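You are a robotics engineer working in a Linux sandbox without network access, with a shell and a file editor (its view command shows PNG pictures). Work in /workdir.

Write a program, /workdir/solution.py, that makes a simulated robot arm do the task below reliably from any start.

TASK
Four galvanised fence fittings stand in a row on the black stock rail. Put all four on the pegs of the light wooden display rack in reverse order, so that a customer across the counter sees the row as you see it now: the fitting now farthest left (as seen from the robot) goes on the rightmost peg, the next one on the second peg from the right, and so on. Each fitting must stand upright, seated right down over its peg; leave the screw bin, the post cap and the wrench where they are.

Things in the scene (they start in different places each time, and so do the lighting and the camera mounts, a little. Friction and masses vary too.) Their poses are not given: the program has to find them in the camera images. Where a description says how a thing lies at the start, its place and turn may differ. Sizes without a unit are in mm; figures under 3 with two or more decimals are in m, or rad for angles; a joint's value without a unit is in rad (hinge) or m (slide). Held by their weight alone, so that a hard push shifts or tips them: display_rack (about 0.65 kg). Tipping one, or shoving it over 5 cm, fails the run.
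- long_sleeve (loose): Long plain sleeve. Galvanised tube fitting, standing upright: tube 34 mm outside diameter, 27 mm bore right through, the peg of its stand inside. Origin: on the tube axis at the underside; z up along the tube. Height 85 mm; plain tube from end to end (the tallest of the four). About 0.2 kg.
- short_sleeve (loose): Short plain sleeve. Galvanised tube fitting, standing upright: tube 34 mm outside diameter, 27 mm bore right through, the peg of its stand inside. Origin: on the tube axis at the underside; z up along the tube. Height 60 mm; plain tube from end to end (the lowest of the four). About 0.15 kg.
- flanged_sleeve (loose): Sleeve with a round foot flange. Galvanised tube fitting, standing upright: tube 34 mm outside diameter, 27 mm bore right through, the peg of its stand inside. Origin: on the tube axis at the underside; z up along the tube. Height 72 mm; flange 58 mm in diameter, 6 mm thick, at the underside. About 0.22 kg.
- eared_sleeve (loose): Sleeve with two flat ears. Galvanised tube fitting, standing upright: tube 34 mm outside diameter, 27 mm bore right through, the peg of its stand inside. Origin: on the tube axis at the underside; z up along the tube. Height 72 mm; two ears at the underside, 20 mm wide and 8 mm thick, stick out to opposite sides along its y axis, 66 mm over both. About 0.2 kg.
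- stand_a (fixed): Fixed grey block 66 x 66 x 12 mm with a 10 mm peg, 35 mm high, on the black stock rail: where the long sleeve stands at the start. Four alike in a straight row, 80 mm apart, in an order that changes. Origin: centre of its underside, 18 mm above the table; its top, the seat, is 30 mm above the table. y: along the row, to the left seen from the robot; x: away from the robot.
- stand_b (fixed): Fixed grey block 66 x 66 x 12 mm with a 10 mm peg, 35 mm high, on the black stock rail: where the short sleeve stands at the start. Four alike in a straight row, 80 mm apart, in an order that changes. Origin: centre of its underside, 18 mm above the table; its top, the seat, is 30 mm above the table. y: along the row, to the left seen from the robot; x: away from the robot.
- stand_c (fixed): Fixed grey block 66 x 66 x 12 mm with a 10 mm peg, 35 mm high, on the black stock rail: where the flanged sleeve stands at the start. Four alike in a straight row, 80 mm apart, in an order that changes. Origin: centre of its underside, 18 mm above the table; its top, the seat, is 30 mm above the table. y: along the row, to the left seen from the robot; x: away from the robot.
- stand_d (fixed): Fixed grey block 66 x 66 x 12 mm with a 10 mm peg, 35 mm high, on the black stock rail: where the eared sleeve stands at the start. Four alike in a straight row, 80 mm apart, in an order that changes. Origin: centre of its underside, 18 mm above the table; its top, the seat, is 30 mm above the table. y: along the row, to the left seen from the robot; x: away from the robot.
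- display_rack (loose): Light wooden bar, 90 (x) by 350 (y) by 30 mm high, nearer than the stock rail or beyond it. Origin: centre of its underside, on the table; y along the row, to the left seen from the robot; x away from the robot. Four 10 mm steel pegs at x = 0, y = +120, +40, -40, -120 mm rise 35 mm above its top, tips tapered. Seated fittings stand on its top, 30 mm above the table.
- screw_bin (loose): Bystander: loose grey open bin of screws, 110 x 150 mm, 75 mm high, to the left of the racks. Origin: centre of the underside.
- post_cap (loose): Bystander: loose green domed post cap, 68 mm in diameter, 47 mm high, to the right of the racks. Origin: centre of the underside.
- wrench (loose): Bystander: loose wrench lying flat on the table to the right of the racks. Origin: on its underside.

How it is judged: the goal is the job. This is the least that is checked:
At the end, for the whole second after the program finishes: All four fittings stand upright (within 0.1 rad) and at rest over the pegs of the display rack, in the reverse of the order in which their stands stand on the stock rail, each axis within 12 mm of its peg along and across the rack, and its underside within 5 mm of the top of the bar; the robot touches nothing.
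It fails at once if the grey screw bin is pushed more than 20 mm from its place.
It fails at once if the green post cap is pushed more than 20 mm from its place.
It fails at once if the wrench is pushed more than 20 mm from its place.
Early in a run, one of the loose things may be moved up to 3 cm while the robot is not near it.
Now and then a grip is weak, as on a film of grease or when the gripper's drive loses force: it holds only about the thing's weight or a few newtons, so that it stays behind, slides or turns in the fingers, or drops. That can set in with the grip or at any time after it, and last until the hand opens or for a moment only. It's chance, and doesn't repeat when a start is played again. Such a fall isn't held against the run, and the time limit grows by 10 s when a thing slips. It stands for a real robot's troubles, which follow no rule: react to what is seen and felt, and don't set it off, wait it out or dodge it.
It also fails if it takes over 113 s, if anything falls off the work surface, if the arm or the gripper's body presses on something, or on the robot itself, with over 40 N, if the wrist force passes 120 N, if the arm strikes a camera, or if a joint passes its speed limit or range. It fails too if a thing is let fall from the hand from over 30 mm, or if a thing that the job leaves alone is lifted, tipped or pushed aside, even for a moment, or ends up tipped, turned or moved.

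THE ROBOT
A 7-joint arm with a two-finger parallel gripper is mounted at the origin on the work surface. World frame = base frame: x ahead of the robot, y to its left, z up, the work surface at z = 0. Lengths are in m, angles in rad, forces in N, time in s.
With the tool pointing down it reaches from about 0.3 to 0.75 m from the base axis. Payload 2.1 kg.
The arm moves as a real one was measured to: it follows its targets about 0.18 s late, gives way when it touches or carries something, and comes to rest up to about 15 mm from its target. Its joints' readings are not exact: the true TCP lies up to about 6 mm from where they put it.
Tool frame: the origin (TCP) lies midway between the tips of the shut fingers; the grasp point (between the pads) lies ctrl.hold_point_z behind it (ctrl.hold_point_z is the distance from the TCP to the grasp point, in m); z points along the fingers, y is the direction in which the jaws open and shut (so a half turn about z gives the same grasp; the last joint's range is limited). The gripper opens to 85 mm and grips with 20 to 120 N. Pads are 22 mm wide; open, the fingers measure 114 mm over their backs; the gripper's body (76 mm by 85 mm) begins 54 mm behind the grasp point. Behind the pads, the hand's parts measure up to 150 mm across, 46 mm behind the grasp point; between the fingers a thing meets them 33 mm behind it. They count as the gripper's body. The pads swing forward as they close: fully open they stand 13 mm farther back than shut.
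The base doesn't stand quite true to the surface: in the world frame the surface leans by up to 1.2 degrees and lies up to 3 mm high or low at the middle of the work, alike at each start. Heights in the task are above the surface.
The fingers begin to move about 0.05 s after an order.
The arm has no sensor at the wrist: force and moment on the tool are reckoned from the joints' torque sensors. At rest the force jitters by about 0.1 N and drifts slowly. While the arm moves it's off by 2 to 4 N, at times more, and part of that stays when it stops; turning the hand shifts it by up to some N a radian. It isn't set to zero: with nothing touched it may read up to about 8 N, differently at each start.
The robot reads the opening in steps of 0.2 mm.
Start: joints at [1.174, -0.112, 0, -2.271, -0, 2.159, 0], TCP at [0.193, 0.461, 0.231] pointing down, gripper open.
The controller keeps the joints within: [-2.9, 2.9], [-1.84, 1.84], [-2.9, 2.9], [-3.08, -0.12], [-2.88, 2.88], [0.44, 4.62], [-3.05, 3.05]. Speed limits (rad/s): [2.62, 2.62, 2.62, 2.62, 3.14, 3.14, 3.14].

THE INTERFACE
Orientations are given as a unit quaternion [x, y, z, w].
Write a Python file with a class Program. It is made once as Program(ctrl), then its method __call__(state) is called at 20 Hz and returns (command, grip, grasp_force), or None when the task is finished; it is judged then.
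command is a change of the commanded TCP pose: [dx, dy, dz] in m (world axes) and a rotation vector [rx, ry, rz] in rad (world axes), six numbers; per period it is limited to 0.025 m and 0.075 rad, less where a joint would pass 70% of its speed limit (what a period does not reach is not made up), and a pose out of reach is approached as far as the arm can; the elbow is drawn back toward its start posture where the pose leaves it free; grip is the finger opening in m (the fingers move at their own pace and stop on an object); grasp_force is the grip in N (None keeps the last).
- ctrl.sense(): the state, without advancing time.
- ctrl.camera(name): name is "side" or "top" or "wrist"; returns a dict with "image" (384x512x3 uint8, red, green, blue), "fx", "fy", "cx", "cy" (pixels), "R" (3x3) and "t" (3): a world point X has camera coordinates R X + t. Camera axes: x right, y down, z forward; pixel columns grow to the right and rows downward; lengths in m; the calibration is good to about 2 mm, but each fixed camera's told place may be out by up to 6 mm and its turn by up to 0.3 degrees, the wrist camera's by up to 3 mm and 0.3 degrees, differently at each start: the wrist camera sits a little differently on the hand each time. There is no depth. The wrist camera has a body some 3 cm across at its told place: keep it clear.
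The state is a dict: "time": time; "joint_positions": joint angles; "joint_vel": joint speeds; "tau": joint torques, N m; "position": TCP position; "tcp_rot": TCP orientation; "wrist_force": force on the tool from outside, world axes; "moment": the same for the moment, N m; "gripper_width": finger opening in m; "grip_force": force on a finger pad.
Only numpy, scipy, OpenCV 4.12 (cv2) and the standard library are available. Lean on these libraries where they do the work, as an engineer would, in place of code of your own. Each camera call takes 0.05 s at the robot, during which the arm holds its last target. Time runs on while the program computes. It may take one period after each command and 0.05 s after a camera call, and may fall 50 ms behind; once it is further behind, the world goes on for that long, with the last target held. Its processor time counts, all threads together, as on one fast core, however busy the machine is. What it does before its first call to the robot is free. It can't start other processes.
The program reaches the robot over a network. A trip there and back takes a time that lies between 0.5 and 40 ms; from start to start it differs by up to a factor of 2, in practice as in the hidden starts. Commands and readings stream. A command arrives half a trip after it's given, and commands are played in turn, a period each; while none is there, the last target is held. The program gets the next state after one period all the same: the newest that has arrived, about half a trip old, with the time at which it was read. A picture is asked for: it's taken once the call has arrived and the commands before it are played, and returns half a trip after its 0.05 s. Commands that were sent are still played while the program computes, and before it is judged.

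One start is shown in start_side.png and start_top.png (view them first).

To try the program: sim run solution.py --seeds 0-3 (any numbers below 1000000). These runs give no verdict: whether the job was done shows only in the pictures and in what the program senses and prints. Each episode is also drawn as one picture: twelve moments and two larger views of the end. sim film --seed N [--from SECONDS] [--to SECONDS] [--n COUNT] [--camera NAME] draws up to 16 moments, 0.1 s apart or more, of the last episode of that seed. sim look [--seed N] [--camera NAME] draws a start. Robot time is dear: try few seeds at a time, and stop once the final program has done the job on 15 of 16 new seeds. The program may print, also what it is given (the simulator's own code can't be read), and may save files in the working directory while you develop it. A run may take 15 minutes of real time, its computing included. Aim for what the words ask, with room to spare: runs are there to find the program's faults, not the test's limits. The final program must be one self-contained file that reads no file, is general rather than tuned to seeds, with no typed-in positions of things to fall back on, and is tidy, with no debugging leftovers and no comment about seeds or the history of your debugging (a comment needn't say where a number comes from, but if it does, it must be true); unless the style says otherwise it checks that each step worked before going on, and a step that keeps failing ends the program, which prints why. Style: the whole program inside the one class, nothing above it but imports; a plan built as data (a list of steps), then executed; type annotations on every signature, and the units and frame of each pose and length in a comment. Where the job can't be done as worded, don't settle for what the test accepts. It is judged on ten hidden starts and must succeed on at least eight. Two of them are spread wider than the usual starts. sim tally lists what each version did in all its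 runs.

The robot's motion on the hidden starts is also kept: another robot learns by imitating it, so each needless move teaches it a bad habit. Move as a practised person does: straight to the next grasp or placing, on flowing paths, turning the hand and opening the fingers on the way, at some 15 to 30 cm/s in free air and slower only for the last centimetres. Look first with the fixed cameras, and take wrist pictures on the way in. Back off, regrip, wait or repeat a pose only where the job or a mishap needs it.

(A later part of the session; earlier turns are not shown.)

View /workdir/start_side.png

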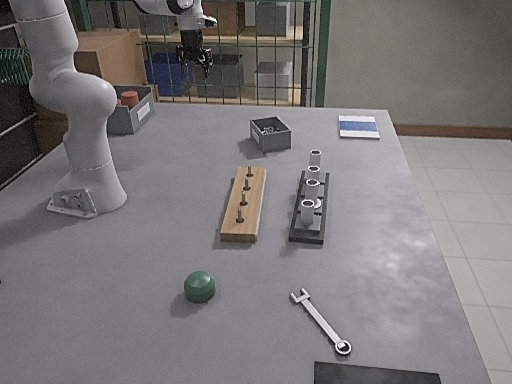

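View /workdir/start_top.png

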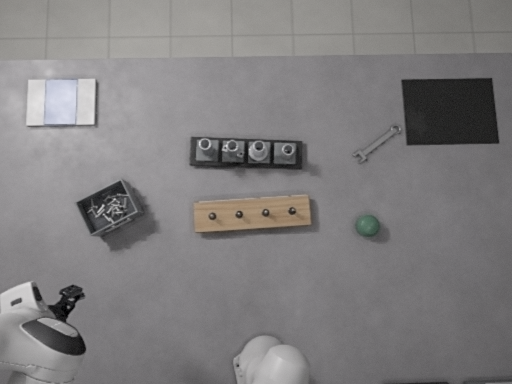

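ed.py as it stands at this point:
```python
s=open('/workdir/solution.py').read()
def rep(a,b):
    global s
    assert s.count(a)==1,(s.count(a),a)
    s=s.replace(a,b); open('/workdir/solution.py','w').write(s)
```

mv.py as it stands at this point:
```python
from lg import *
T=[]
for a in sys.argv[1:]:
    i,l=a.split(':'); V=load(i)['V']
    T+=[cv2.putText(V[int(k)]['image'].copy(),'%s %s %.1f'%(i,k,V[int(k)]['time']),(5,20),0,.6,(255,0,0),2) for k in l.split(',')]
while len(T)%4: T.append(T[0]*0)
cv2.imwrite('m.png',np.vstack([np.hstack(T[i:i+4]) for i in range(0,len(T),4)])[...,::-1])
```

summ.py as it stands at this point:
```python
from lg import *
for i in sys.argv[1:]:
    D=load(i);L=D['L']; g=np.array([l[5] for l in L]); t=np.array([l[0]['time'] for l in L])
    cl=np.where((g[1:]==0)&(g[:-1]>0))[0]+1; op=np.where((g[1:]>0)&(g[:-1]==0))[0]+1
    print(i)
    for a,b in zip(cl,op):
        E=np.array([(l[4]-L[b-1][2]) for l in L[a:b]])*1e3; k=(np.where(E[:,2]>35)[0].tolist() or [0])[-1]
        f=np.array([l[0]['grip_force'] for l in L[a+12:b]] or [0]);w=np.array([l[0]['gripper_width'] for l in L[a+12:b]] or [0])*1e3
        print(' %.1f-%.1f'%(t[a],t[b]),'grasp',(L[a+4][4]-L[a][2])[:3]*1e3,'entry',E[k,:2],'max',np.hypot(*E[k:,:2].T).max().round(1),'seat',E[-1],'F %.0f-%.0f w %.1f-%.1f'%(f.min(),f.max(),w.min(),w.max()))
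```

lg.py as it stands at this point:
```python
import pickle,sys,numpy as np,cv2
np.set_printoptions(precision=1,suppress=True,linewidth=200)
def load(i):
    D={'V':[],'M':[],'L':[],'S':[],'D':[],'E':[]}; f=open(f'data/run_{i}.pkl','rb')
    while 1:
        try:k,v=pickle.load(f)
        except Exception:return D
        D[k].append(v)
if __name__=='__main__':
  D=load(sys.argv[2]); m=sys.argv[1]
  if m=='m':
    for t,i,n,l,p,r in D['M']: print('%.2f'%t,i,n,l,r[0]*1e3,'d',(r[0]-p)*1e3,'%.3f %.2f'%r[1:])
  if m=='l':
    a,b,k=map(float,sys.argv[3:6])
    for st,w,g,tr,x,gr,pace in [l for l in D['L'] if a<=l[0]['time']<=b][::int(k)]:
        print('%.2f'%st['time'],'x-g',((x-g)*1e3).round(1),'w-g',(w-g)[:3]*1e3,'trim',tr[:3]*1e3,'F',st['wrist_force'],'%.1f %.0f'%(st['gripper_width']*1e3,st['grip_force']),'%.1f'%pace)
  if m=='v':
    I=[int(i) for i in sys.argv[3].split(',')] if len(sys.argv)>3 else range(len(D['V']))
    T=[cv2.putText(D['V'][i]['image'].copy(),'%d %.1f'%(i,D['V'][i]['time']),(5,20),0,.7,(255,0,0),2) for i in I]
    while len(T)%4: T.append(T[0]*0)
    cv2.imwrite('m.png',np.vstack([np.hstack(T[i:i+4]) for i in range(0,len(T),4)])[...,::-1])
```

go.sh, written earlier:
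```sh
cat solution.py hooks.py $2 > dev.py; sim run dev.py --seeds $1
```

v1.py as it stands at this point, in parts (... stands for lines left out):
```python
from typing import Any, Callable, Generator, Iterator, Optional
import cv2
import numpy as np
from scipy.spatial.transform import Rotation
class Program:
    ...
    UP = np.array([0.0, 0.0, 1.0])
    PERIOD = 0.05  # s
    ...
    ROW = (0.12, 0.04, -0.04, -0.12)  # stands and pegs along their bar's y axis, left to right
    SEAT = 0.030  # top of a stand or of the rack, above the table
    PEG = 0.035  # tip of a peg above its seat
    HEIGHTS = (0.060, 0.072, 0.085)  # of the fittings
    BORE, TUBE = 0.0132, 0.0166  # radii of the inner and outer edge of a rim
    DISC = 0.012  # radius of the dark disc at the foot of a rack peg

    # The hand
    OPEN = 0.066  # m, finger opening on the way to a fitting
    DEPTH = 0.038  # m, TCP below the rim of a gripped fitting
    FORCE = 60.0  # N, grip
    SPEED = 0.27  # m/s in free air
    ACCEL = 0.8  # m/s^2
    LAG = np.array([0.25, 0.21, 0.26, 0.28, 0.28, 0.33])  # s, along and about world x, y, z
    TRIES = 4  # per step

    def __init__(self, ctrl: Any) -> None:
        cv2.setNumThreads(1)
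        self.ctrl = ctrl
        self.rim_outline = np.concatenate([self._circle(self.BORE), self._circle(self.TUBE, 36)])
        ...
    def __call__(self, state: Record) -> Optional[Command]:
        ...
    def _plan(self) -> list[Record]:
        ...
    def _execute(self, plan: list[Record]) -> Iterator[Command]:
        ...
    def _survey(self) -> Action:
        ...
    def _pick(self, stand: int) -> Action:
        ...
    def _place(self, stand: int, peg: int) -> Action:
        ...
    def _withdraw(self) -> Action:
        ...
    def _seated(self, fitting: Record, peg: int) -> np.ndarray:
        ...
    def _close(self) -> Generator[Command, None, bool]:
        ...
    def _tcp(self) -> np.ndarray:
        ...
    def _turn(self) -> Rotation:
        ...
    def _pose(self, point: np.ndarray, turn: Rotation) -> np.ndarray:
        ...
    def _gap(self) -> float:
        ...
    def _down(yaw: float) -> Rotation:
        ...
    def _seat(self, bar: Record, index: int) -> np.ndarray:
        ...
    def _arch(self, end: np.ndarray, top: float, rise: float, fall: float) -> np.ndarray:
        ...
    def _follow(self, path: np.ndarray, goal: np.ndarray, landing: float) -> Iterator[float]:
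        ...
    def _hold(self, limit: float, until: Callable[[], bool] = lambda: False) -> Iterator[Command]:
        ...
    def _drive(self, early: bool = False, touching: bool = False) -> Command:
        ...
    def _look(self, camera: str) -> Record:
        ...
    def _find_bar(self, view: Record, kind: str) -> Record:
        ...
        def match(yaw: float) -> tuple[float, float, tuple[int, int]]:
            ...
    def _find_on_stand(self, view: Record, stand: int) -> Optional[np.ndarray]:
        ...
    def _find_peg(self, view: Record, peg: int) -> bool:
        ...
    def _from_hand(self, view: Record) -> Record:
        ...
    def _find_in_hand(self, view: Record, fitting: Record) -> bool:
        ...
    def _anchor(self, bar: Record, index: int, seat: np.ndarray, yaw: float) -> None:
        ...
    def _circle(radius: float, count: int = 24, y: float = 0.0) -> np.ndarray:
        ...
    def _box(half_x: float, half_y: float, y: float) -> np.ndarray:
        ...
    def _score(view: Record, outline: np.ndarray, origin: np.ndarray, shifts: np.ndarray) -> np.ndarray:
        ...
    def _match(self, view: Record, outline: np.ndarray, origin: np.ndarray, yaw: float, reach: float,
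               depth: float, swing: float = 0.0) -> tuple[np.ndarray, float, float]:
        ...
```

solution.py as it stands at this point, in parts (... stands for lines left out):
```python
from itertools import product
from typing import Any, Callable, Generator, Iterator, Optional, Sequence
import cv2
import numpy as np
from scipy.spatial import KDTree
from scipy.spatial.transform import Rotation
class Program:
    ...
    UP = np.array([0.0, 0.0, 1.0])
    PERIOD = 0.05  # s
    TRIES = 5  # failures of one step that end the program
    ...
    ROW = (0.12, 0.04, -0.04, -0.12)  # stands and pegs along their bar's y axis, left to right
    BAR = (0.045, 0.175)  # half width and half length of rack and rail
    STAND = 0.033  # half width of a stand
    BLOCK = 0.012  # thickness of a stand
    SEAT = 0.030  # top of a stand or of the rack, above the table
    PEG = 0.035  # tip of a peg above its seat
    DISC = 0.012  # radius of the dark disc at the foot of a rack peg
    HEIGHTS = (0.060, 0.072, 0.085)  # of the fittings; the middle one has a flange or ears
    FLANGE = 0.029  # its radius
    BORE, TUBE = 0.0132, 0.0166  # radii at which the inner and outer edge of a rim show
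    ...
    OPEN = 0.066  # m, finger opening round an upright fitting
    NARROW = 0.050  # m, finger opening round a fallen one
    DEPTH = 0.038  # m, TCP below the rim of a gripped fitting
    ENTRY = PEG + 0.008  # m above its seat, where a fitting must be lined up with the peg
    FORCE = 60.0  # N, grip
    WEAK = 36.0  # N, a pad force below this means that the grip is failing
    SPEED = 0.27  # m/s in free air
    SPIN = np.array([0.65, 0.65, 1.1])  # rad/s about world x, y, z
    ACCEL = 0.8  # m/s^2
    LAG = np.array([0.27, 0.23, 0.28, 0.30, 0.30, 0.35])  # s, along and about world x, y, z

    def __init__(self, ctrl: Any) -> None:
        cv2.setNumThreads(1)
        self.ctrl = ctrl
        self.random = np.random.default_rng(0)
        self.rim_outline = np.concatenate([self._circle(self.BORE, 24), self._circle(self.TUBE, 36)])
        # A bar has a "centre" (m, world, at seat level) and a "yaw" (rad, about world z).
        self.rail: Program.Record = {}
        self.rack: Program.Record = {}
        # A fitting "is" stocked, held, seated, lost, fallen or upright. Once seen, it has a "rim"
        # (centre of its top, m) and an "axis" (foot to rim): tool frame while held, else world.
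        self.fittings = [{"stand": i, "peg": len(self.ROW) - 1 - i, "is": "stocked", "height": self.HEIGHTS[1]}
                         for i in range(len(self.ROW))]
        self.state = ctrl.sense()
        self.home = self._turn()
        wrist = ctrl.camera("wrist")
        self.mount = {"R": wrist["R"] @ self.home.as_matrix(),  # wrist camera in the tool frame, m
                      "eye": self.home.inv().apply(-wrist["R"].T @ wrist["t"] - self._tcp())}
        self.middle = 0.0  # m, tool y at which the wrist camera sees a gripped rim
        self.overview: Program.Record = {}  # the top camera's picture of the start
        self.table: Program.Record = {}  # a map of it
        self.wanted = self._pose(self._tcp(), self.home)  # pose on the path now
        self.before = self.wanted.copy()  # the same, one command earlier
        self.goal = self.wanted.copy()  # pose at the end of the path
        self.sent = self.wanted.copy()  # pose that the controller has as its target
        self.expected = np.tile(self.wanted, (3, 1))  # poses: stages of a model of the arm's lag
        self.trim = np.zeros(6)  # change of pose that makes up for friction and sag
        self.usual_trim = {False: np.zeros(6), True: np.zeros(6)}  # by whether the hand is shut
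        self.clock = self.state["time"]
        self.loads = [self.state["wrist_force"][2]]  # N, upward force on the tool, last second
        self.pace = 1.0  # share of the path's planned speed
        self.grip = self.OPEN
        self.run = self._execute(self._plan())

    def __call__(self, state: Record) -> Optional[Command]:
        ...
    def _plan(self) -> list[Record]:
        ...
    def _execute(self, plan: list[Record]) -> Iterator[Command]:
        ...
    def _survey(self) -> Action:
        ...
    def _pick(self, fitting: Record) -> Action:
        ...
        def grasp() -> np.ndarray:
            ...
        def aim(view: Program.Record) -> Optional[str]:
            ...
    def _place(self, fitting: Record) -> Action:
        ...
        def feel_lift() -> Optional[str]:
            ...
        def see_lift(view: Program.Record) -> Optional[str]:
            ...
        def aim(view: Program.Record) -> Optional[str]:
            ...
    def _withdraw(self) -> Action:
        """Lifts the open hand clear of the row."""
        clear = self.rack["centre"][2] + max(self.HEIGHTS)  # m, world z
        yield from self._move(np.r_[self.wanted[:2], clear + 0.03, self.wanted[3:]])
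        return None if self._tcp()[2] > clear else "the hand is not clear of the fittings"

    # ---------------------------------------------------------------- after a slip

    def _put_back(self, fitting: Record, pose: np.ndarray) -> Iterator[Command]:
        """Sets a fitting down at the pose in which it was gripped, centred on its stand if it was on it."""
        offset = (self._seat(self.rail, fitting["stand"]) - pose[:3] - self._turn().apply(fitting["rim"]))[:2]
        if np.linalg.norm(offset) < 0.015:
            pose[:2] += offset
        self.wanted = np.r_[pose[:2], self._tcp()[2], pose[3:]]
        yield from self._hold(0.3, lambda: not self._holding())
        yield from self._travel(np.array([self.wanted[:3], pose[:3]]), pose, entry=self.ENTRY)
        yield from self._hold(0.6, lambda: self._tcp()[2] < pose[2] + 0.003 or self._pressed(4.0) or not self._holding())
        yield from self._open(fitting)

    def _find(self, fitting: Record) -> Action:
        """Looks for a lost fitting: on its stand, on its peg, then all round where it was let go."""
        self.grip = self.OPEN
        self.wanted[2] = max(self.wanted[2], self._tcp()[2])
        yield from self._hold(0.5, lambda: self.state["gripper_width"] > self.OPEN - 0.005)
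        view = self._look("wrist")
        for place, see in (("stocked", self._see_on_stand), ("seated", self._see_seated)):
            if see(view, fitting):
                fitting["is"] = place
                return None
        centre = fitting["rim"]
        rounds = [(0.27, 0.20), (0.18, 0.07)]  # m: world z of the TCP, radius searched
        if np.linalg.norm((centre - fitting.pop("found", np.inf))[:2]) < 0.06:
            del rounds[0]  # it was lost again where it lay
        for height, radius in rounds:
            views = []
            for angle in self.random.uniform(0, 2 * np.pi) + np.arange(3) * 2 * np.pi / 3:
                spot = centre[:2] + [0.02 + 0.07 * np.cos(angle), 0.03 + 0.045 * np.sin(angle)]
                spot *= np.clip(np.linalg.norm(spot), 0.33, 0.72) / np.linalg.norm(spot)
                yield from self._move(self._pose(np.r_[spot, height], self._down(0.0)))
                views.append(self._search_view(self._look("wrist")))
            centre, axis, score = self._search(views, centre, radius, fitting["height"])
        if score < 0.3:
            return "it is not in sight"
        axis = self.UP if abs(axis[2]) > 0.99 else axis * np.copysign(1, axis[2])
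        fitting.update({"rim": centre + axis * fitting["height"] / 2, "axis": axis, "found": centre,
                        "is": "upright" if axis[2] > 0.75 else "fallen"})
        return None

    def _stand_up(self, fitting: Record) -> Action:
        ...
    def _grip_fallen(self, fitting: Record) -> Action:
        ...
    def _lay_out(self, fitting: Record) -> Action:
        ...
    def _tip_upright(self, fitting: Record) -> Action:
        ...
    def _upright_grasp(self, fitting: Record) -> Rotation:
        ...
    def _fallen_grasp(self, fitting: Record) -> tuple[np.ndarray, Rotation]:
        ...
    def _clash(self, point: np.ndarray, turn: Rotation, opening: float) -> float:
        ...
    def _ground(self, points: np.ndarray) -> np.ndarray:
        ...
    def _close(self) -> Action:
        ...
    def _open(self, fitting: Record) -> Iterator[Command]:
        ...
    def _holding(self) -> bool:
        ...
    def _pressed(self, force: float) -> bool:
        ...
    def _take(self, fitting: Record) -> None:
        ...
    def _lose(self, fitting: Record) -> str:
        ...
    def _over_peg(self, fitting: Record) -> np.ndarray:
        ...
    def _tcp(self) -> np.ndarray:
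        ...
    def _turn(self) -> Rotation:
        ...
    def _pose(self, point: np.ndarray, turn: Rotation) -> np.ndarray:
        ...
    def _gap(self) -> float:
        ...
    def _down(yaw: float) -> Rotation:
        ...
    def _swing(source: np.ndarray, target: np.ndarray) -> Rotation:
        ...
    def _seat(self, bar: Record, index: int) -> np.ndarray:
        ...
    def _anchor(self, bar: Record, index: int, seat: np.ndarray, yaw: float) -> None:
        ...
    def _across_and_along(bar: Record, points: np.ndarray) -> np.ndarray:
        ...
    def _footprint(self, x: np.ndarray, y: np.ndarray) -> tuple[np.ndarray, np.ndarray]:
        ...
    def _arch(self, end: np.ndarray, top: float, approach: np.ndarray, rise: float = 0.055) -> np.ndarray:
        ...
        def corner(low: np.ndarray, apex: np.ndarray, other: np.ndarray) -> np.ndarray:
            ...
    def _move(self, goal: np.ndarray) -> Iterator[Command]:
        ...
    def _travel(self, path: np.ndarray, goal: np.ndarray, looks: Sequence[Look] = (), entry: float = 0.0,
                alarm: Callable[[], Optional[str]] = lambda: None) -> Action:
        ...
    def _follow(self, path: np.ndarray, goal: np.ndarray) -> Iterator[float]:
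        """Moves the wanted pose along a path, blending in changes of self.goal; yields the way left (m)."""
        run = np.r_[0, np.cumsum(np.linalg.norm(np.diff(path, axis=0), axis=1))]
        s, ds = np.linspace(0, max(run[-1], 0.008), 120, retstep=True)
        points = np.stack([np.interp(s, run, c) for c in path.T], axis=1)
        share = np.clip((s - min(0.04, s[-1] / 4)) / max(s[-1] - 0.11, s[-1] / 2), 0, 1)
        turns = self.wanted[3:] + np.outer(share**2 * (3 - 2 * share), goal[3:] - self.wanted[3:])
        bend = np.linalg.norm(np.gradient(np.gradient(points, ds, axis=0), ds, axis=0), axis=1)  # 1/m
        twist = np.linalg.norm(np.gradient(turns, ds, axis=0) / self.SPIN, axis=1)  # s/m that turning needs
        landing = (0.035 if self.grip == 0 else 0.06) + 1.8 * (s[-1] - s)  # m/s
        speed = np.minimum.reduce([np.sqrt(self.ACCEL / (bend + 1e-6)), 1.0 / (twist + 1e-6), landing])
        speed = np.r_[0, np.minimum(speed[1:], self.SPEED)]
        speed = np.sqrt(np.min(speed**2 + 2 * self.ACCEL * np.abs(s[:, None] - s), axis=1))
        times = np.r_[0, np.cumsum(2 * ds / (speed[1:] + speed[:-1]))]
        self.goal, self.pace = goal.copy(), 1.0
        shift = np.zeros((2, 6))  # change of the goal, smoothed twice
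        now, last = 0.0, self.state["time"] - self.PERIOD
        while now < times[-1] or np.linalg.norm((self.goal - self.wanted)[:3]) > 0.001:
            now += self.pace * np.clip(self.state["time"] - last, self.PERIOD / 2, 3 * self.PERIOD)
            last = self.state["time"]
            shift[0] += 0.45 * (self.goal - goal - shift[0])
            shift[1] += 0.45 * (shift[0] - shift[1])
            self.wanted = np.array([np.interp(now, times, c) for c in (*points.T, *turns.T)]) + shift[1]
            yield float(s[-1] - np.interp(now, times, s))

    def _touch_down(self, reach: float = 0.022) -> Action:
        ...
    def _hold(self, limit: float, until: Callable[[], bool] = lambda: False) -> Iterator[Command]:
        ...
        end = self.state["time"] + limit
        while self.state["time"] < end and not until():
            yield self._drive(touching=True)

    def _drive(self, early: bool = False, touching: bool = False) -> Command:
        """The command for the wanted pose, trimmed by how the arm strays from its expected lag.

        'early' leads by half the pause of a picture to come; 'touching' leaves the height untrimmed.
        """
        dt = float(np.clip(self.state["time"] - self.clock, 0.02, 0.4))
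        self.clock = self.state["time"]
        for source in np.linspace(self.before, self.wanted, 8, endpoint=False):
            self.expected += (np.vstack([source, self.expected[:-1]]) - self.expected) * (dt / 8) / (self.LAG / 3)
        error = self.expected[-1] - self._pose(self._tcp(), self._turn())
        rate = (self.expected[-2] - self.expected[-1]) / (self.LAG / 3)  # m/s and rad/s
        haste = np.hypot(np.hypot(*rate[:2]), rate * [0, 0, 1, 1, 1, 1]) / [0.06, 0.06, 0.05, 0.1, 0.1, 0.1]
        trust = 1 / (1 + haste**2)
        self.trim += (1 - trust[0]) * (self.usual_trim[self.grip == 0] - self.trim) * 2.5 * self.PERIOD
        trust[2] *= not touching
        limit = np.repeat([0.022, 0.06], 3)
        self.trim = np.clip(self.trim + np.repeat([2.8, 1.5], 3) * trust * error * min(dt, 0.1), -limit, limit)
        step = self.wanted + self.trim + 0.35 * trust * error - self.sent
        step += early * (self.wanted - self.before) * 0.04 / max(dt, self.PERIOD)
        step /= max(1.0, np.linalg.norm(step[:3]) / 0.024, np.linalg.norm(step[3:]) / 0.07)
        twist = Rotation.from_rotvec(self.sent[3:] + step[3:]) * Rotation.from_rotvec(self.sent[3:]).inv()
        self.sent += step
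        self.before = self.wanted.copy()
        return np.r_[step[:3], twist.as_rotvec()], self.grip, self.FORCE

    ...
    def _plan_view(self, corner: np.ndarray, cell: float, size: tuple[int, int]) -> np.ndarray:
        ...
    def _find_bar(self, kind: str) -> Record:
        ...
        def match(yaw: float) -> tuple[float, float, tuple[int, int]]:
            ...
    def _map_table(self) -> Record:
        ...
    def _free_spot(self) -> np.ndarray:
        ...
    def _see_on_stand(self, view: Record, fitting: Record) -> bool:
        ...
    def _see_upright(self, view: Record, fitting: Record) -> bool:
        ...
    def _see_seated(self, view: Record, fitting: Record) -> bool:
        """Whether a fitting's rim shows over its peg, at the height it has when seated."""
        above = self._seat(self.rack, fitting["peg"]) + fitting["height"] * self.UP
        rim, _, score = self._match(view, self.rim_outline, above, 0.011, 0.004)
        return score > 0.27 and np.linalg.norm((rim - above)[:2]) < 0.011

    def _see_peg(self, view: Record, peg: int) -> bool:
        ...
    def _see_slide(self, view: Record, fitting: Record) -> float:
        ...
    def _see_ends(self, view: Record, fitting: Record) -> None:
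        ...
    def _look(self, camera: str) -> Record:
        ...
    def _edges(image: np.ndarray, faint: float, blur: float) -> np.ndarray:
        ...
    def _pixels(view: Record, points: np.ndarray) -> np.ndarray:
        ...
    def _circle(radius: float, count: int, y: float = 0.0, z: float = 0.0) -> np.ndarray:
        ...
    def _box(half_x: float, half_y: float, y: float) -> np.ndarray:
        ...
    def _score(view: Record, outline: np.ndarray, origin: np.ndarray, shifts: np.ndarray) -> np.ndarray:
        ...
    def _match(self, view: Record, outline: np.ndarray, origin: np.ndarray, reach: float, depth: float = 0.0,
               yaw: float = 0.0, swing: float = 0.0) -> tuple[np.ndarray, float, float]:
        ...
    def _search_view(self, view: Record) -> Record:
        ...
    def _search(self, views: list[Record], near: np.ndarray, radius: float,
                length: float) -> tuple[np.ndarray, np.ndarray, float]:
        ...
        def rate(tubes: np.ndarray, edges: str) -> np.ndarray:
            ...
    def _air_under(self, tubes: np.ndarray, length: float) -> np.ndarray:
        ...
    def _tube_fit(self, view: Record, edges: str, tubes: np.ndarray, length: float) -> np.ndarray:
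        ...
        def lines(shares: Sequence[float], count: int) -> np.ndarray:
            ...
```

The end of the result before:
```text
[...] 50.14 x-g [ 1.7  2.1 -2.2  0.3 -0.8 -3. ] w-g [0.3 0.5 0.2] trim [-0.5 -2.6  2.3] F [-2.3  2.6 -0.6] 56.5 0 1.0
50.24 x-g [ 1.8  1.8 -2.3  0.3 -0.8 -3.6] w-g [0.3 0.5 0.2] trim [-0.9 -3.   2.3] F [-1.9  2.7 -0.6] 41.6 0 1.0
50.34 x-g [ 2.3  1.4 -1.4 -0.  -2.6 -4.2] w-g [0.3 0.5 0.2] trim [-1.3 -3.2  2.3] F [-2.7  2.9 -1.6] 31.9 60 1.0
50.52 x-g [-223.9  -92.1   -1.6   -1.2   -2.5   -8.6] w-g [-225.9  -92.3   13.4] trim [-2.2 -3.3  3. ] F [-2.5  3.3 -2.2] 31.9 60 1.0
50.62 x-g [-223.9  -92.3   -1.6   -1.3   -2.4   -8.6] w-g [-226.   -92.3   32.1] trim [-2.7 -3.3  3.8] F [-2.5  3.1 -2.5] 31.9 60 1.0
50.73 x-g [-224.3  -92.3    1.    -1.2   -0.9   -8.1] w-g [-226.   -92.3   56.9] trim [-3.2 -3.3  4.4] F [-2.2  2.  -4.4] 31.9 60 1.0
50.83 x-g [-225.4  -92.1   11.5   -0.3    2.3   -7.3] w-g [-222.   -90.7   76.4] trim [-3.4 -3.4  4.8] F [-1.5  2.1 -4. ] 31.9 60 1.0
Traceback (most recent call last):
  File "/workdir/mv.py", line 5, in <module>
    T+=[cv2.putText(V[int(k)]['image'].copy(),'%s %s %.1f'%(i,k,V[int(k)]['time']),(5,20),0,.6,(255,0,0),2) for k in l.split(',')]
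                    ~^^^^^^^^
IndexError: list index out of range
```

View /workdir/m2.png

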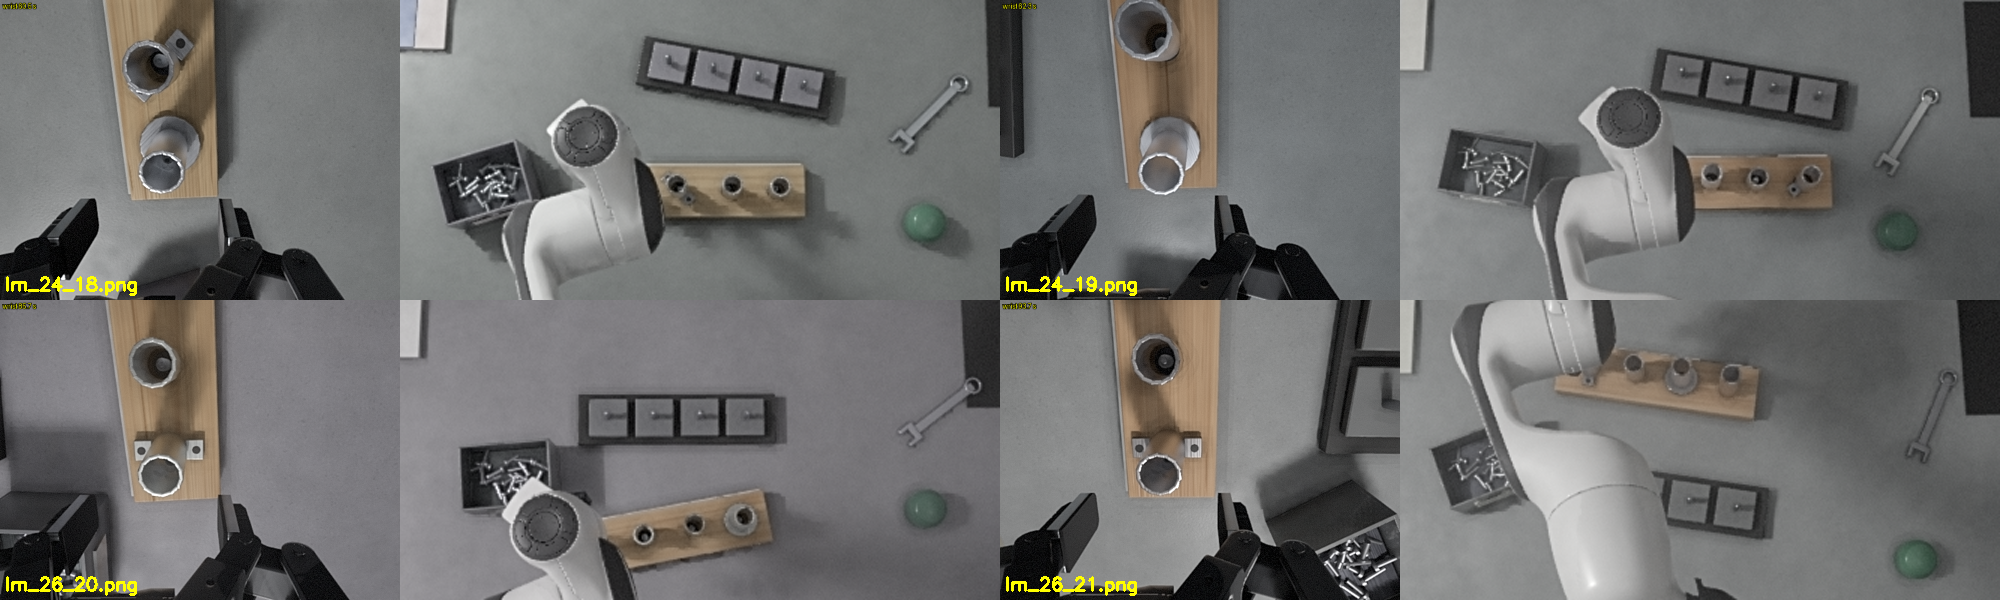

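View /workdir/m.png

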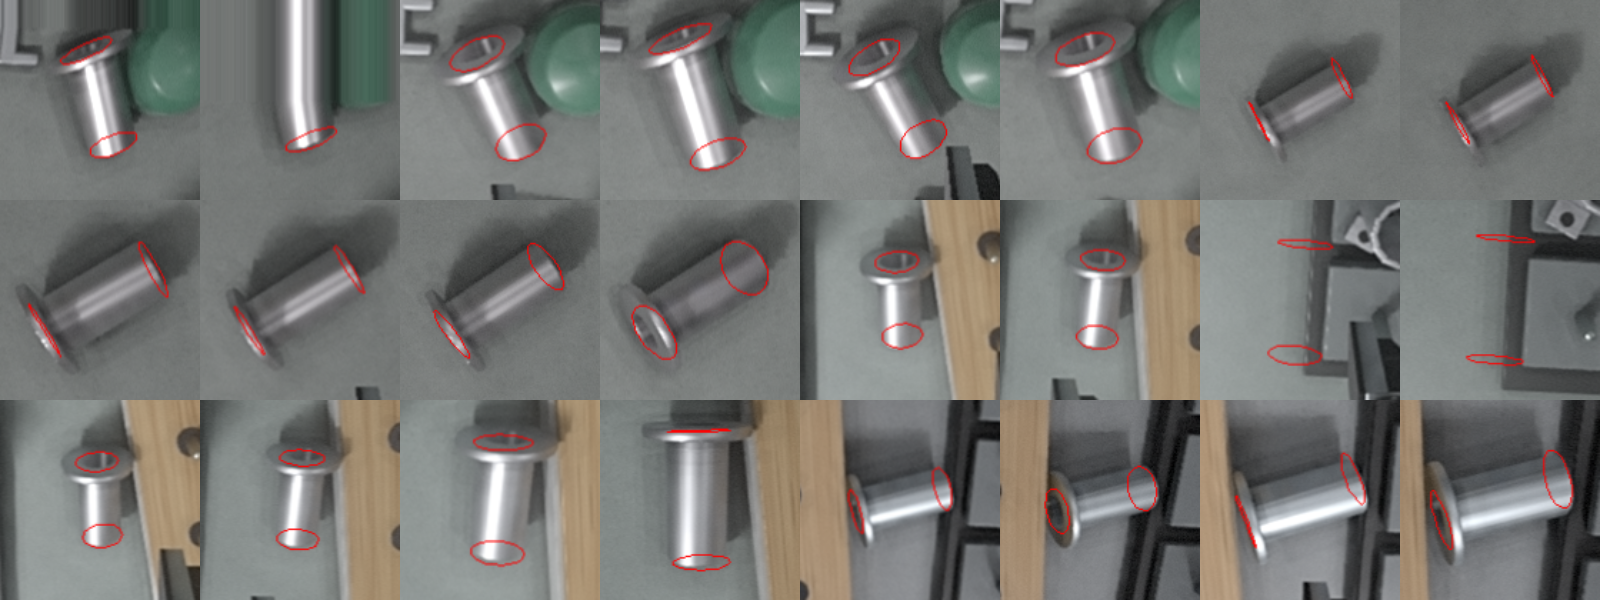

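```bash
cd /workdir; python3 - <<'E'
from ed import rep
import ed
rep("[0.27, 0.23, 0.28, 0.30, 0.30, 0.35]","[0.25, 0.21, 0.26, 0.28, 0.28, 0.33]")
rep('''        for source in np.linspace(self.before, self.wanted, 8, endpoint=False):
            self.expected += (np.vstack([source, self.expected[:-1]]) - self.expected) * (dt / 8) / (self.LAG / 3)
''','''        for _ in range(8):
            self.expected[1:] += (self.expected[:-1] - self.expected[1:]) * (dt / 8) / (self.LAG / 3)
''')
rep('''        step = self.wanted + self.trim + 0.35 * trust * error - self.sent
        step += early * (self.wanted - self.before) * 0.04 / max(dt, self.PERIOD)
        step /= max(1.0, np.linalg.norm(step[:3]) / 0.024, np.linalg.norm(step[3:]) / 0.07)
''','''        correction = self.trim + 0.35 * trust * error
        step = self.wanted + correction - self.sent + 0.3 * early * (self.wanted - self.expected[0])
        step /= max(1.0, np.linalg.norm(step[:3]) / 0.018, np.linalg.norm(step[3:]) / 0.065)
''')
rep("        self.before = self.wanted.copy()\n        return","        self.expected[0] = self.sent - correction\n        return")
rep("        self.before = self.wanted.copy()  # the same, one command earlier\n","")
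rep("np.tile(self.wanted, (3, 1))  # poses: stages of a model of the arm's lag","np.tile(self.wanted, (4, 1))  # poses: input and stages of a model of the arm's lag")
rep("'early' leads by half the pause of a picture to come;","'early' leads a little, to bridge the pause of a picture;")
rep("self.PERIOD / 2, 3 * self.PERIOD)","self.PERIOD, 1.7 * self.PERIOD)")
a=ed.s.index("    def _put_back("); b=ed.s.index("    def _find(")
rep(ed.s[a:b],'''    def _put_back(self, fitting: Record, pose: np.ndarray) -> Iterator[Command]:
        """Lets a fitting go at the pose in which it was gripped; if it may have left its stand's peg, centred on that."""
        if self.wanted[2] > pose[2] + self.PEG:
            offset = (self._seat(self.rail, fitting["stand"]) - pose[:3] - self._turn().apply(fitting["rim"]))[:2]
            pose[:2] += offset * (np.linalg.norm(offset) < 0.015)
            self.wanted = np.r_[pose[:2], min(self.wanted[2], pose[2] + 0.05), pose[3:]]
            yield from self._travel(np.array([self.wanted[:3], pose[:3]]), pose, entry=self.ENTRY)
        else:
            self.wanted = pose
        yield from self._hold(0.5, lambda: self._tcp()[2] < pose[2] + 0.003 or self._pressed(4.0) or not self._holding())
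        yield from self._open(fitting)

''')
rep("above, 0.011, 0.004)\n        return score > 0.27 and np.linalg.norm((rim - above)[:2]) < 0.011","above, 0.012, 0.003)\n        return score > 0.27 and np.linalg.norm((rim - above)[:2]) < self.BORE")
E
python3 mv.py 914691:31 234154:31 581722:44,48,50 206793:19,50; sh go.sh 22-27 > out.txt; grep -v drawn out.txt; python3 summ.py $(grep -o 'run_[0-9]*' out.txt | cut -c5-)
```

View /workdir/m.png

```text
seed 22: ran (28.13 s)
  peaks (forces smoothed over 0.04 s; joint_speed as a share of its limit): {'wrist_N': 8.37, 'joint_speed': 0.42}
  printed:
    log /workdir/data/run_260615.pkl
    All four fittings are seated.
seed 23: ran (29.04 s)
  peaks (forces smoothed over 0.04 s; joint_speed as a share of its limit): {'wrist_N': 8.64, 'joint_speed': 0.41}
  printed:
    log /workdir/data/run_948016.pkl
    All four fittings are seated.
seed 24: ran (28.57 s)
  peaks (forces smoothed over 0.04 s; joint_speed as a share of its limit): {'wrist_N': 7.0, 'joint_speed': 0.43}
  printed:
    log /workdir/data/run_825623.pkl
    All four fittings are seated.
seed 25: ran (29.88 s)
  peaks (forces smoothed over 0.04 s; joint_speed as a share of its limit): {'wrist_N': 8.02, 'joint_speed': 0.46}
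  printed:
    log /workdir/data/run_458612.pkl
    All four fittings are seated.
seed 26: ran (28.02 s)
  peaks (forces smoothed over 0.04 s; joint_speed as a share of its limit): {'wrist_N': 7.28, 'joint_speed': 0.41}
  printed:
    log /workdir/data/run_390620.pkl
    All four fittings are seated.
seed 27: ran (28.32 s)
  peaks (forces smoothed over 0.04 s; joint_speed as a share of its limit): {'wrist_N': 8.27, 'joint_speed': 0.39}
  printed:
    log /workdir/data/run_194769.pkl
    All four fittings are seated.
6 run
260615
 3.3-7.4 grasp [ 0.5 -0.2  0. ] entry [1.9 2.1] max 2.8 seat [ 1.7  0.6 -1.2 -1.6 -2.  -1. ] F 60-60 w 33.4-33.4
 10.3-13.9 grasp [2.9 2.2 1.1] entry [0.1 1. ] max 1.5 seat [ 1.1 -0.1 -2.5 -0.9 -2.   0.4] F 59-60 w 32.8-32.8
 16.4-19.6 grasp [0.9 0.2 0.9] entry [ 0.4 -0.3] max 0.9 seat [ 0.4  0.1  4.3  0.7  1.2 -0.4] F 60-60 w 32.1-32.1
 22.1-25.5 grasp [ 1.3 -0.8  1.2] entry [-0.7 -1. ] max 1.2 seat [ 0.8 -0.1  1.6  6.  -0.9  2. ] F 60-60 w 33.4-33.4
948016
 3.0-7.2 grasp [ 0.7 -1.3 -0.1] entry [1.8 2.3] max 4.1 seat [ 1.2 -0.5 -3.   6.1 -0.4  2.4] F 60-60 w 33.3-33.3
 9.8-13.6 grasp [ 0.2 -0.5  0.7] entry [0.4 0. ] max 2.9 seat [ 2.9  0.1 -3.  -2.8  0.6  1.1] F 61-61 w 31.9-31.9
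 16.0-19.7 grasp [-0.7 -0.1  0.5] entry [1.3 0.7] max 4.5 seat [ 4.4  0.8  1.1  5.9 -3.8  1.9] F 60-60 w 33.1-33.1
 22.4-26.3 grasp [-1.7 -0.4  0.1] entry [1.1 0.3] max 2.9 seat [ 2.7 -1.1  1.9 -7.3 -0.1  1.8] F 60-60 w 33.3-33.3
825623
 3.6-7.4 grasp [0. 2. 1.] entry [2.8 3.1] max 4.1 seat [ 0.9  1.2 -2.4 -1.5  3.8  0.3] F 60-60 w 33.1-33.1
 10.3-13.8 grasp [4.  1.5 2. ] entry [1.2 1. ] max 1.8 seat [ 1.2 -0.3 -0.7 -1.2 -2.3  0.8] F 60-60 w 33.0-33.0
 16.4-19.8 grasp [0.6 0.6 1.8] entry [ 0.8 -0.1] max 1.9 seat [ 1.9 -0.1  2.3  0.7 -5.4  4.6] F 60-60 w 33.3-33.3
 22.4-26.0 grasp [ 1.9 -1.1  1.9] entry [ 0.6 -0.7] max 1.2 seat [ 0.7  0.2 -0.4  3.6  0.2 -1.7] F 59-60 w 31.9-31.9
458612
 3.1-7.6 grasp [ 0.3 -0.6  0.1] entry [0.  1.1] max 2.8 seat [ 2.3 -0.5 -4.2  1.4 -2.8  6.4] F 60-61 w 31.9-31.9
 10.4-14.3 grasp [ 1.  -0.4  1.3] entry [ 0.2 -0.5] max 3.5 seat [ 3.5 -0.1 -3.1 -3.6 -2.4  0.1] F 60-60 w 33.1-33.1
 16.9-20.5 grasp [-0.9  0.4  0.7] entry [1. 0.] max 4.3 seat [ 4.3  0.4  0.9  4.7 -4.6 -1.3] F 60-60 w 32.2-32.2
 23.2-27.2 grasp [-1.1 -0.9  0.8] entry [ 1.7 -1.9] max 4.5 seat [ 4.4 -1.   1.9 -8.7 -2.9  6.2] F 60-60 w 32.4-32.4
390620
 2.7-6.4 grasp [-1.4 -1.5 -0.1] entry [1.7 0.1] max 3.5 seat [ 2.8  2.   2.5  8.7  1.5 -7. ] F 60-60 w 33.3-33.3
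 9.0-12.5 grasp [0.3 0.4 1.1] entry [ 0.7 -1. ] max 3.5 seat [ 3.5  0.1  0.5 -2.8  0.7  6.5] F 59-60 w 33.1-33.1
 15.1-18.6 grasp [-2.2  0.2  1.5] entry [1.  0.8] max 2.3 seat [ 2.2  0.7  4.5  7.2  2.2 -1. ] F 60-60 w 33.3-33.3
 21.4-25.4 grasp [-2.8  0.5  2. ] entry [ 1.8 -2. ] max 4.3 seat [ 4.2 -0.5  0.9 -7.3 -2.1  1. ] F 60-60 w 33.3-33.3
194769
 3.3-7.4 grasp [ 0.9 -0.3  0.3] entry [2.6 2.6] max 3.7 seat [ 0.7  0.7 -3.6 -1.   0.6 -0.1] F 59-60 w 33.3-33.3
 10.3-13.8 grasp [4.  1.7 0.4] entry [1.  0.7] max 1.6 seat [ 0.6  0.2  0.6 -0.2  0.7  0.8] F 60-60 w 33.3-33.3
 16.3-19.7 grasp [0.4 0.6 0.6] entry [ 0.6 -0.1] max 1.3 seat [0.8 0.2 1.8 1.1 1.8 5. ] F 60-61 w 31.9-31.9
 22.3-25.7 grasp [ 4.4 -1.   1.2] entry [ 1. -1.] max 1.6 seat [ 0.4  0.4  2.7  4.5  1.7 -2.2] F 60-60 w 33.1-33.1
```

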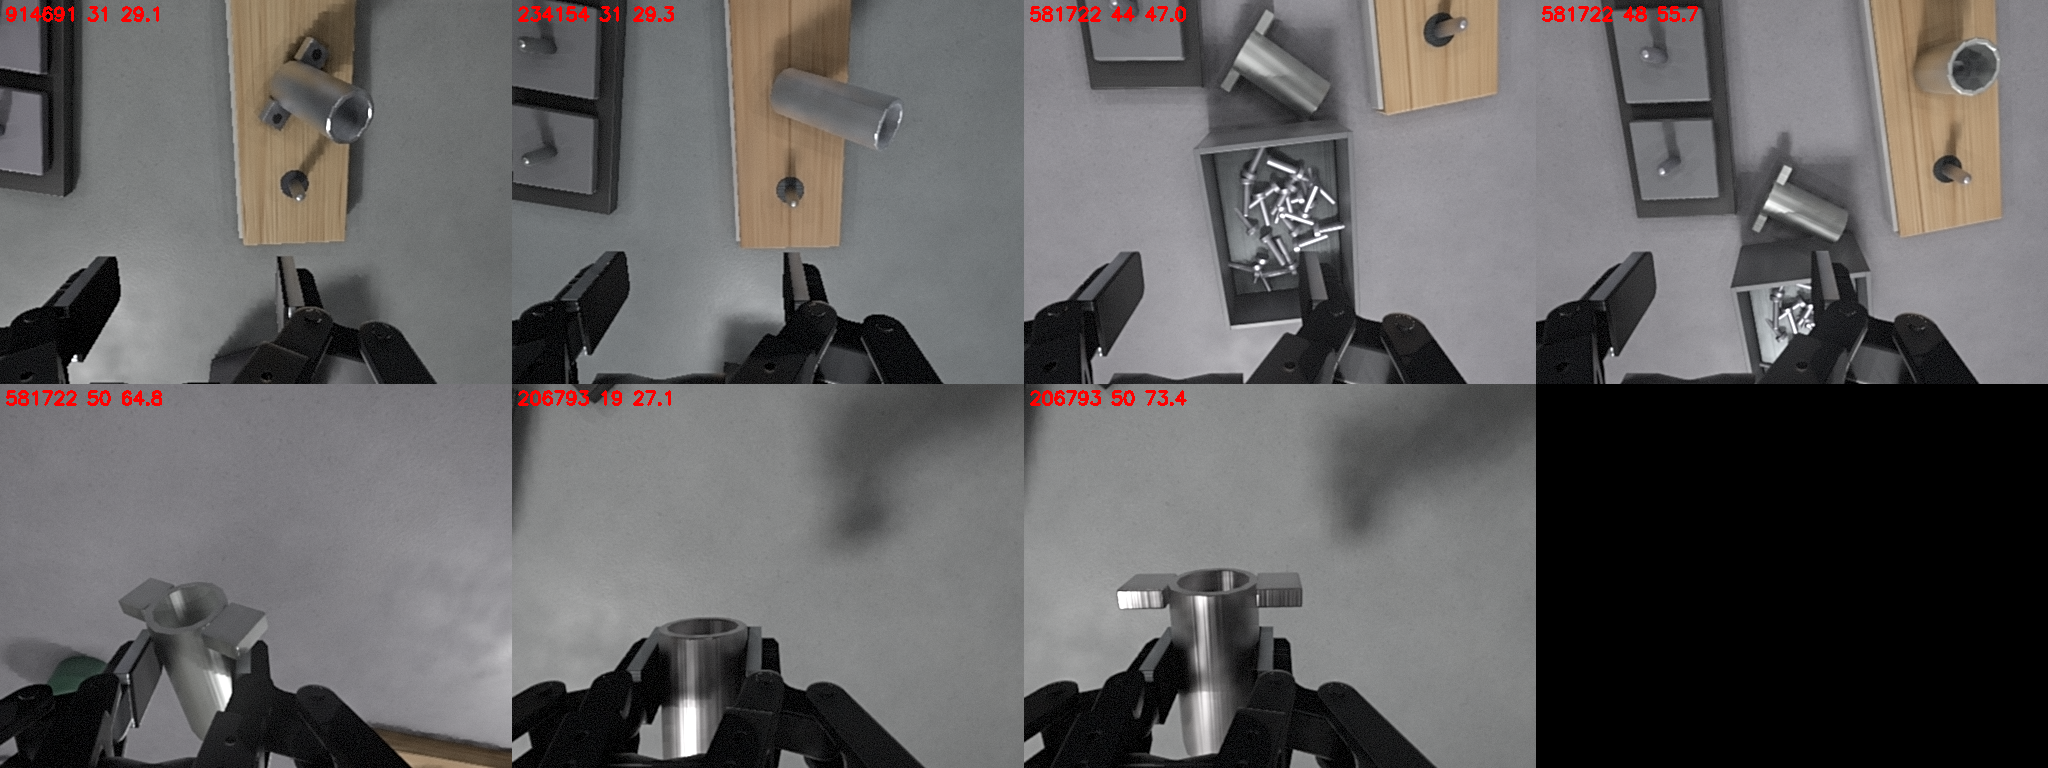

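```bash
cd /workdir; python3 lg.py l 458612 18.4 20.7 2; python3 - <<'E'
from lg import *
L=load('458612')['L']; t=np.array([l[0]['time'] for l in L]); X=np.array([l[0]['position'] for l in L]); g=np.arange(0,t[-1],.1)
P=np.stack([np.interp(g,t,c) for c in X.T],1); v=np.linalg.norm(np.diff(P,axis=0),axis=1)*1000
im=np.full((800,1500,3),255,'u1')
cv2.polylines(im,[np.int32(np.c_[g[1:]*50,390-v*10])],False,(0,0,0),2)
for y in(0,15,30): cv2.line(im,(0,390-y*10),(1500,390-y*10),(0,0,255))
cv2.polylines(im,[np.int32(np.c_[(X[:,0]-.18)*1200,800-X[:,2]*1500])],False,(255,0,0),1)
cv2.polylines(im,[np.int32(np.c_[1300-X[:,1]*1000,1170-X[:,0]*1000])],False,(0,120,0),1)
cv2.imwrite('m.png',im)
import collections
S=collections.defaultdict(list)
for i in '260615 948016 825623 458612 390620 194769'.split():
    for t,k,n,l,p,r in load(i)['M']:
        S[n,l].append(r[2])
        if n=='_see_seated': S['d'].append((r[0]-p)*1e3)
print(np.array(S.pop('d')).T)
for k,v in S.items(): print(k,len(v),['%.2f'%x for x in np.percentile(v,[0,10,50,100])])
E
```

View /workdir/m.png

```text
18.40 x-g [-138.8  -52.4  117.5    3.2  -29.  -108.4] w-g [-63.7 -26.7 109.3] trim [3.  0.6 2.8] F [-0.9 -2.3 -0.8] 32.2 60 1.0
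18.50 x-g [-114.7  -40.1  118.7    7.   -30.5  -88.1] w-g [-39.1 -16.4 105.6] trim [3.3 0.8 3. ] F [-0.  -2.6 -0.6] 32.2 60 1.0
18.68 x-g [-73.  -21.1 113.   17.1 -28.4 -51.4] w-g [-15.2  -6.6  93.4] trim [3.7 1.  3.1] F [ 2.9 -1.2 -1.6] 32.2 60 1.0
18.78 x-g [-54.1 -13.1 106.4  21.7 -26.1 -39.6] w-g [-4.  -1.8 80.4] trim [3.9 1.1 3.2] F [ 0.7 -2.3 -2.1] 32.2 60 1.0
18.88 x-g [-37.7  -7.2  99.1  24.2 -22.3 -28.9] w-g [-0.4 -0.2 64.7] trim [4.2 1.1 3.3] F [ 1.2 -1.5 -0.6] 32.2 60 1.0
18.98 x-g [-21.2  -0.5  88.8  25.5 -21.3 -20.9] w-g [ 0.5  0.7 52.6] trim [4.5 1.1 3.4] F [ 0.7 -1.7 -1.3] 32.2 60 0.5
19.16 x-g [ -9.    4.9  60.9  29.1  -7.3 -13.9] w-g [ 0.3  0.4 46.2] trim [ 5.8 -0.2  3.7] F [ 1.3 -1.1 -2.2] 32.2 60 0.2
19.26 x-g [ -7.2   4.8  49.1  29.3   1.7 -12.2] w-g [ 0.1  0.2 44.6] trim [ 7.3 -1.3  4.4] F [-0.4 -2.6 -3.4] 32.2 60 0.1
19.36 x-g [-5.   3.6 43.2 25.2  3.7 -9.8] w-g [ 0.   0.1 43.8] trim [ 8.8 -2.3  5.6] F [ 1.2 -1.7 -3.2] 32.2 60 0.4
19.46 x-g [-2.7  2.4 42.3 21.2  1.4 -7.9] w-g [ 0.   0.  37.7] trim [ 9.6 -2.9  6.8] F [-0.7 -2.3 -2.7] 32.2 60 1.0
19.56 x-g [-0.6  1.4 44.1 18.2 -2.8 -6.8] w-g [ 0.   0.  28.3] trim [10.  -3.4  7.2] F [ 0.4 -1.8 -2.7] 32.2 60 1.0
19.66 x-g [ 0.3  0.6 44.6 16.5 -4.8 -6.3] w-g [ 0.   0.  20.4] trim [ 9.9 -3.5  6.8] F [-0.2 -1.5 -1.9] 32.2 60 1.0
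19.76 x-g [ 0.8  0.1 40.6 15.2 -4.3 -5.9] w-g [ 0.   0.  13.9] trim [ 9.7 -3.6  6.1] F [-0.6 -0.9 -1.8] 32.2 60 1.0
19.86 x-g [ 1.3  0.1 32.2 13.7 -3.  -5.1] w-g [0.  0.  8.4] trim [ 9.4 -3.6  5.6] F [ 0.2 -1.5 -1.9] 32.2 60 1.0
19.96 x-g [ 1.8  0.4 22.1 12.  -1.4 -3.8] w-g [0.  0.  3.8] trim [ 8.9 -3.7  5.3] F [-0.9 -2.8 -3.2] 32.2 60 1.0
20.06 x-g [ 2.2  0.6 13.  10.3 -0.5 -2.6] w-g [0. 0. 0.] trim [ 8.3 -3.9  5.3] F [ 2.  -1.6 -2.7] 32.2 60 1.0
20.16 x-g [ 2.7  0.8  6.6  8.8 -0.6 -1.8] w-g [ 0.   0.  -2.8] trim [ 7.6 -4.1  5.3] F [ 0.1 -3.6 -2.4] 32.2 60 1.0
20.26 x-g [ 3.3  0.7  2.7  7.3 -1.5 -1.6] w-g [ 0.   0.  -5.6] trim [ 6.7 -4.3  5.3] F [ 1.6 -1.9 -2.5] 32.2 60 1.0
20.36 x-g [ 3.7  0.5  0.9  6.1 -2.7 -1.4] w-g [ 0.   0.  -8.4] trim [ 5.7 -4.4  5.3] F [-0.1 -2.  -0.9] 32.2 60 1.0
20.46 x-g [ 4.3  0.4  0.9  4.7 -4.6 -1.3] w-g [  0.    0.  -11.2] trim [ 4.5 -4.6  5.3] F [-0.5 -1.6  1. ] 32.2 60 1.0
20.56 x-g [ 4.5  0.4  0.8  3.7 -5.5 -1.1] w-g [0.  0.  0.9] trim [ 3.3 -4.7  5.3] F [-0.3 -1.5  2.9] 32.2 60 1.0
20.66 x-g [212.2 164.1  16.7   2.9  -6.  175.7] w-g [207.7 163.8  18.9] trim [ 2.  -4.8  4.6] F [ 0.6 -1.9  0.4] 41.8 0 1.0
[[ 1.9  0.8  0.6  1.1  0.5  0.4  1.5  3.5  5.8  2.2  1.1  1.   2.7  0.7  3.   3.3  4.3  4.7  2.7  3.2  2.3  1.7  8.4  3.7  3.6  1.   0.4  1.3  0.9]
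 [ 0.4 -1.6 -0.9 -1.2  0.1 -1.1 -2.2  0.4  0.9 -1.6 -0.9 -1.9  0.4  1.3  0.1  1.5  1.7  0.   1.7  0.5 -6.1  2.4  4.8 -0.4 -0.  -1.3 -1.  -1.2 -0.9]
 [-0.3  0.3  3.   2.3 -3.   3.  -0.7  2.  -0.7  2.  -1.3  1.3  1.7 -3.  -5.  -4.   0.3  0.7  1.7  0.   2.   1.  -7.   3.  -1.  -1.   1.7  2.   3. ]]
('_see_on_stand', 96) 48 ['0.47', '0.60', '0.73', '0.83']
('_see_on_stand', 60) 48 ['0.41', '0.73', '0.80', '0.88']
('_pick', 60) 24 ['0.40', '0.43', '0.54', '0.67']
('_see_peg', 208) 20 ['0.07', '0.08', '0.31', '0.53']
('_see_peg', 32) 186 ['-0.08', '0.06', '0.33', '0.92']
('_see_peg', 96) 4 ['0.80', '0.80', '0.82', '0.83']
('_see_seated', 60) 29 ['0.44', '0.52', '0.60', '0.73']
('_see_peg', 176) 13 ['0.25', '0.25', '0.36', '0.70']
('_see_peg', 64) 11 ['0.69', '0.71', '0.76', '0.79']
('_see_peg', 144) 13 ['0.27', '0.27', '0.40', '0.76']
('_see_peg', 112) 15 ['0.19', '0.20', '0.42', '0.72']
```

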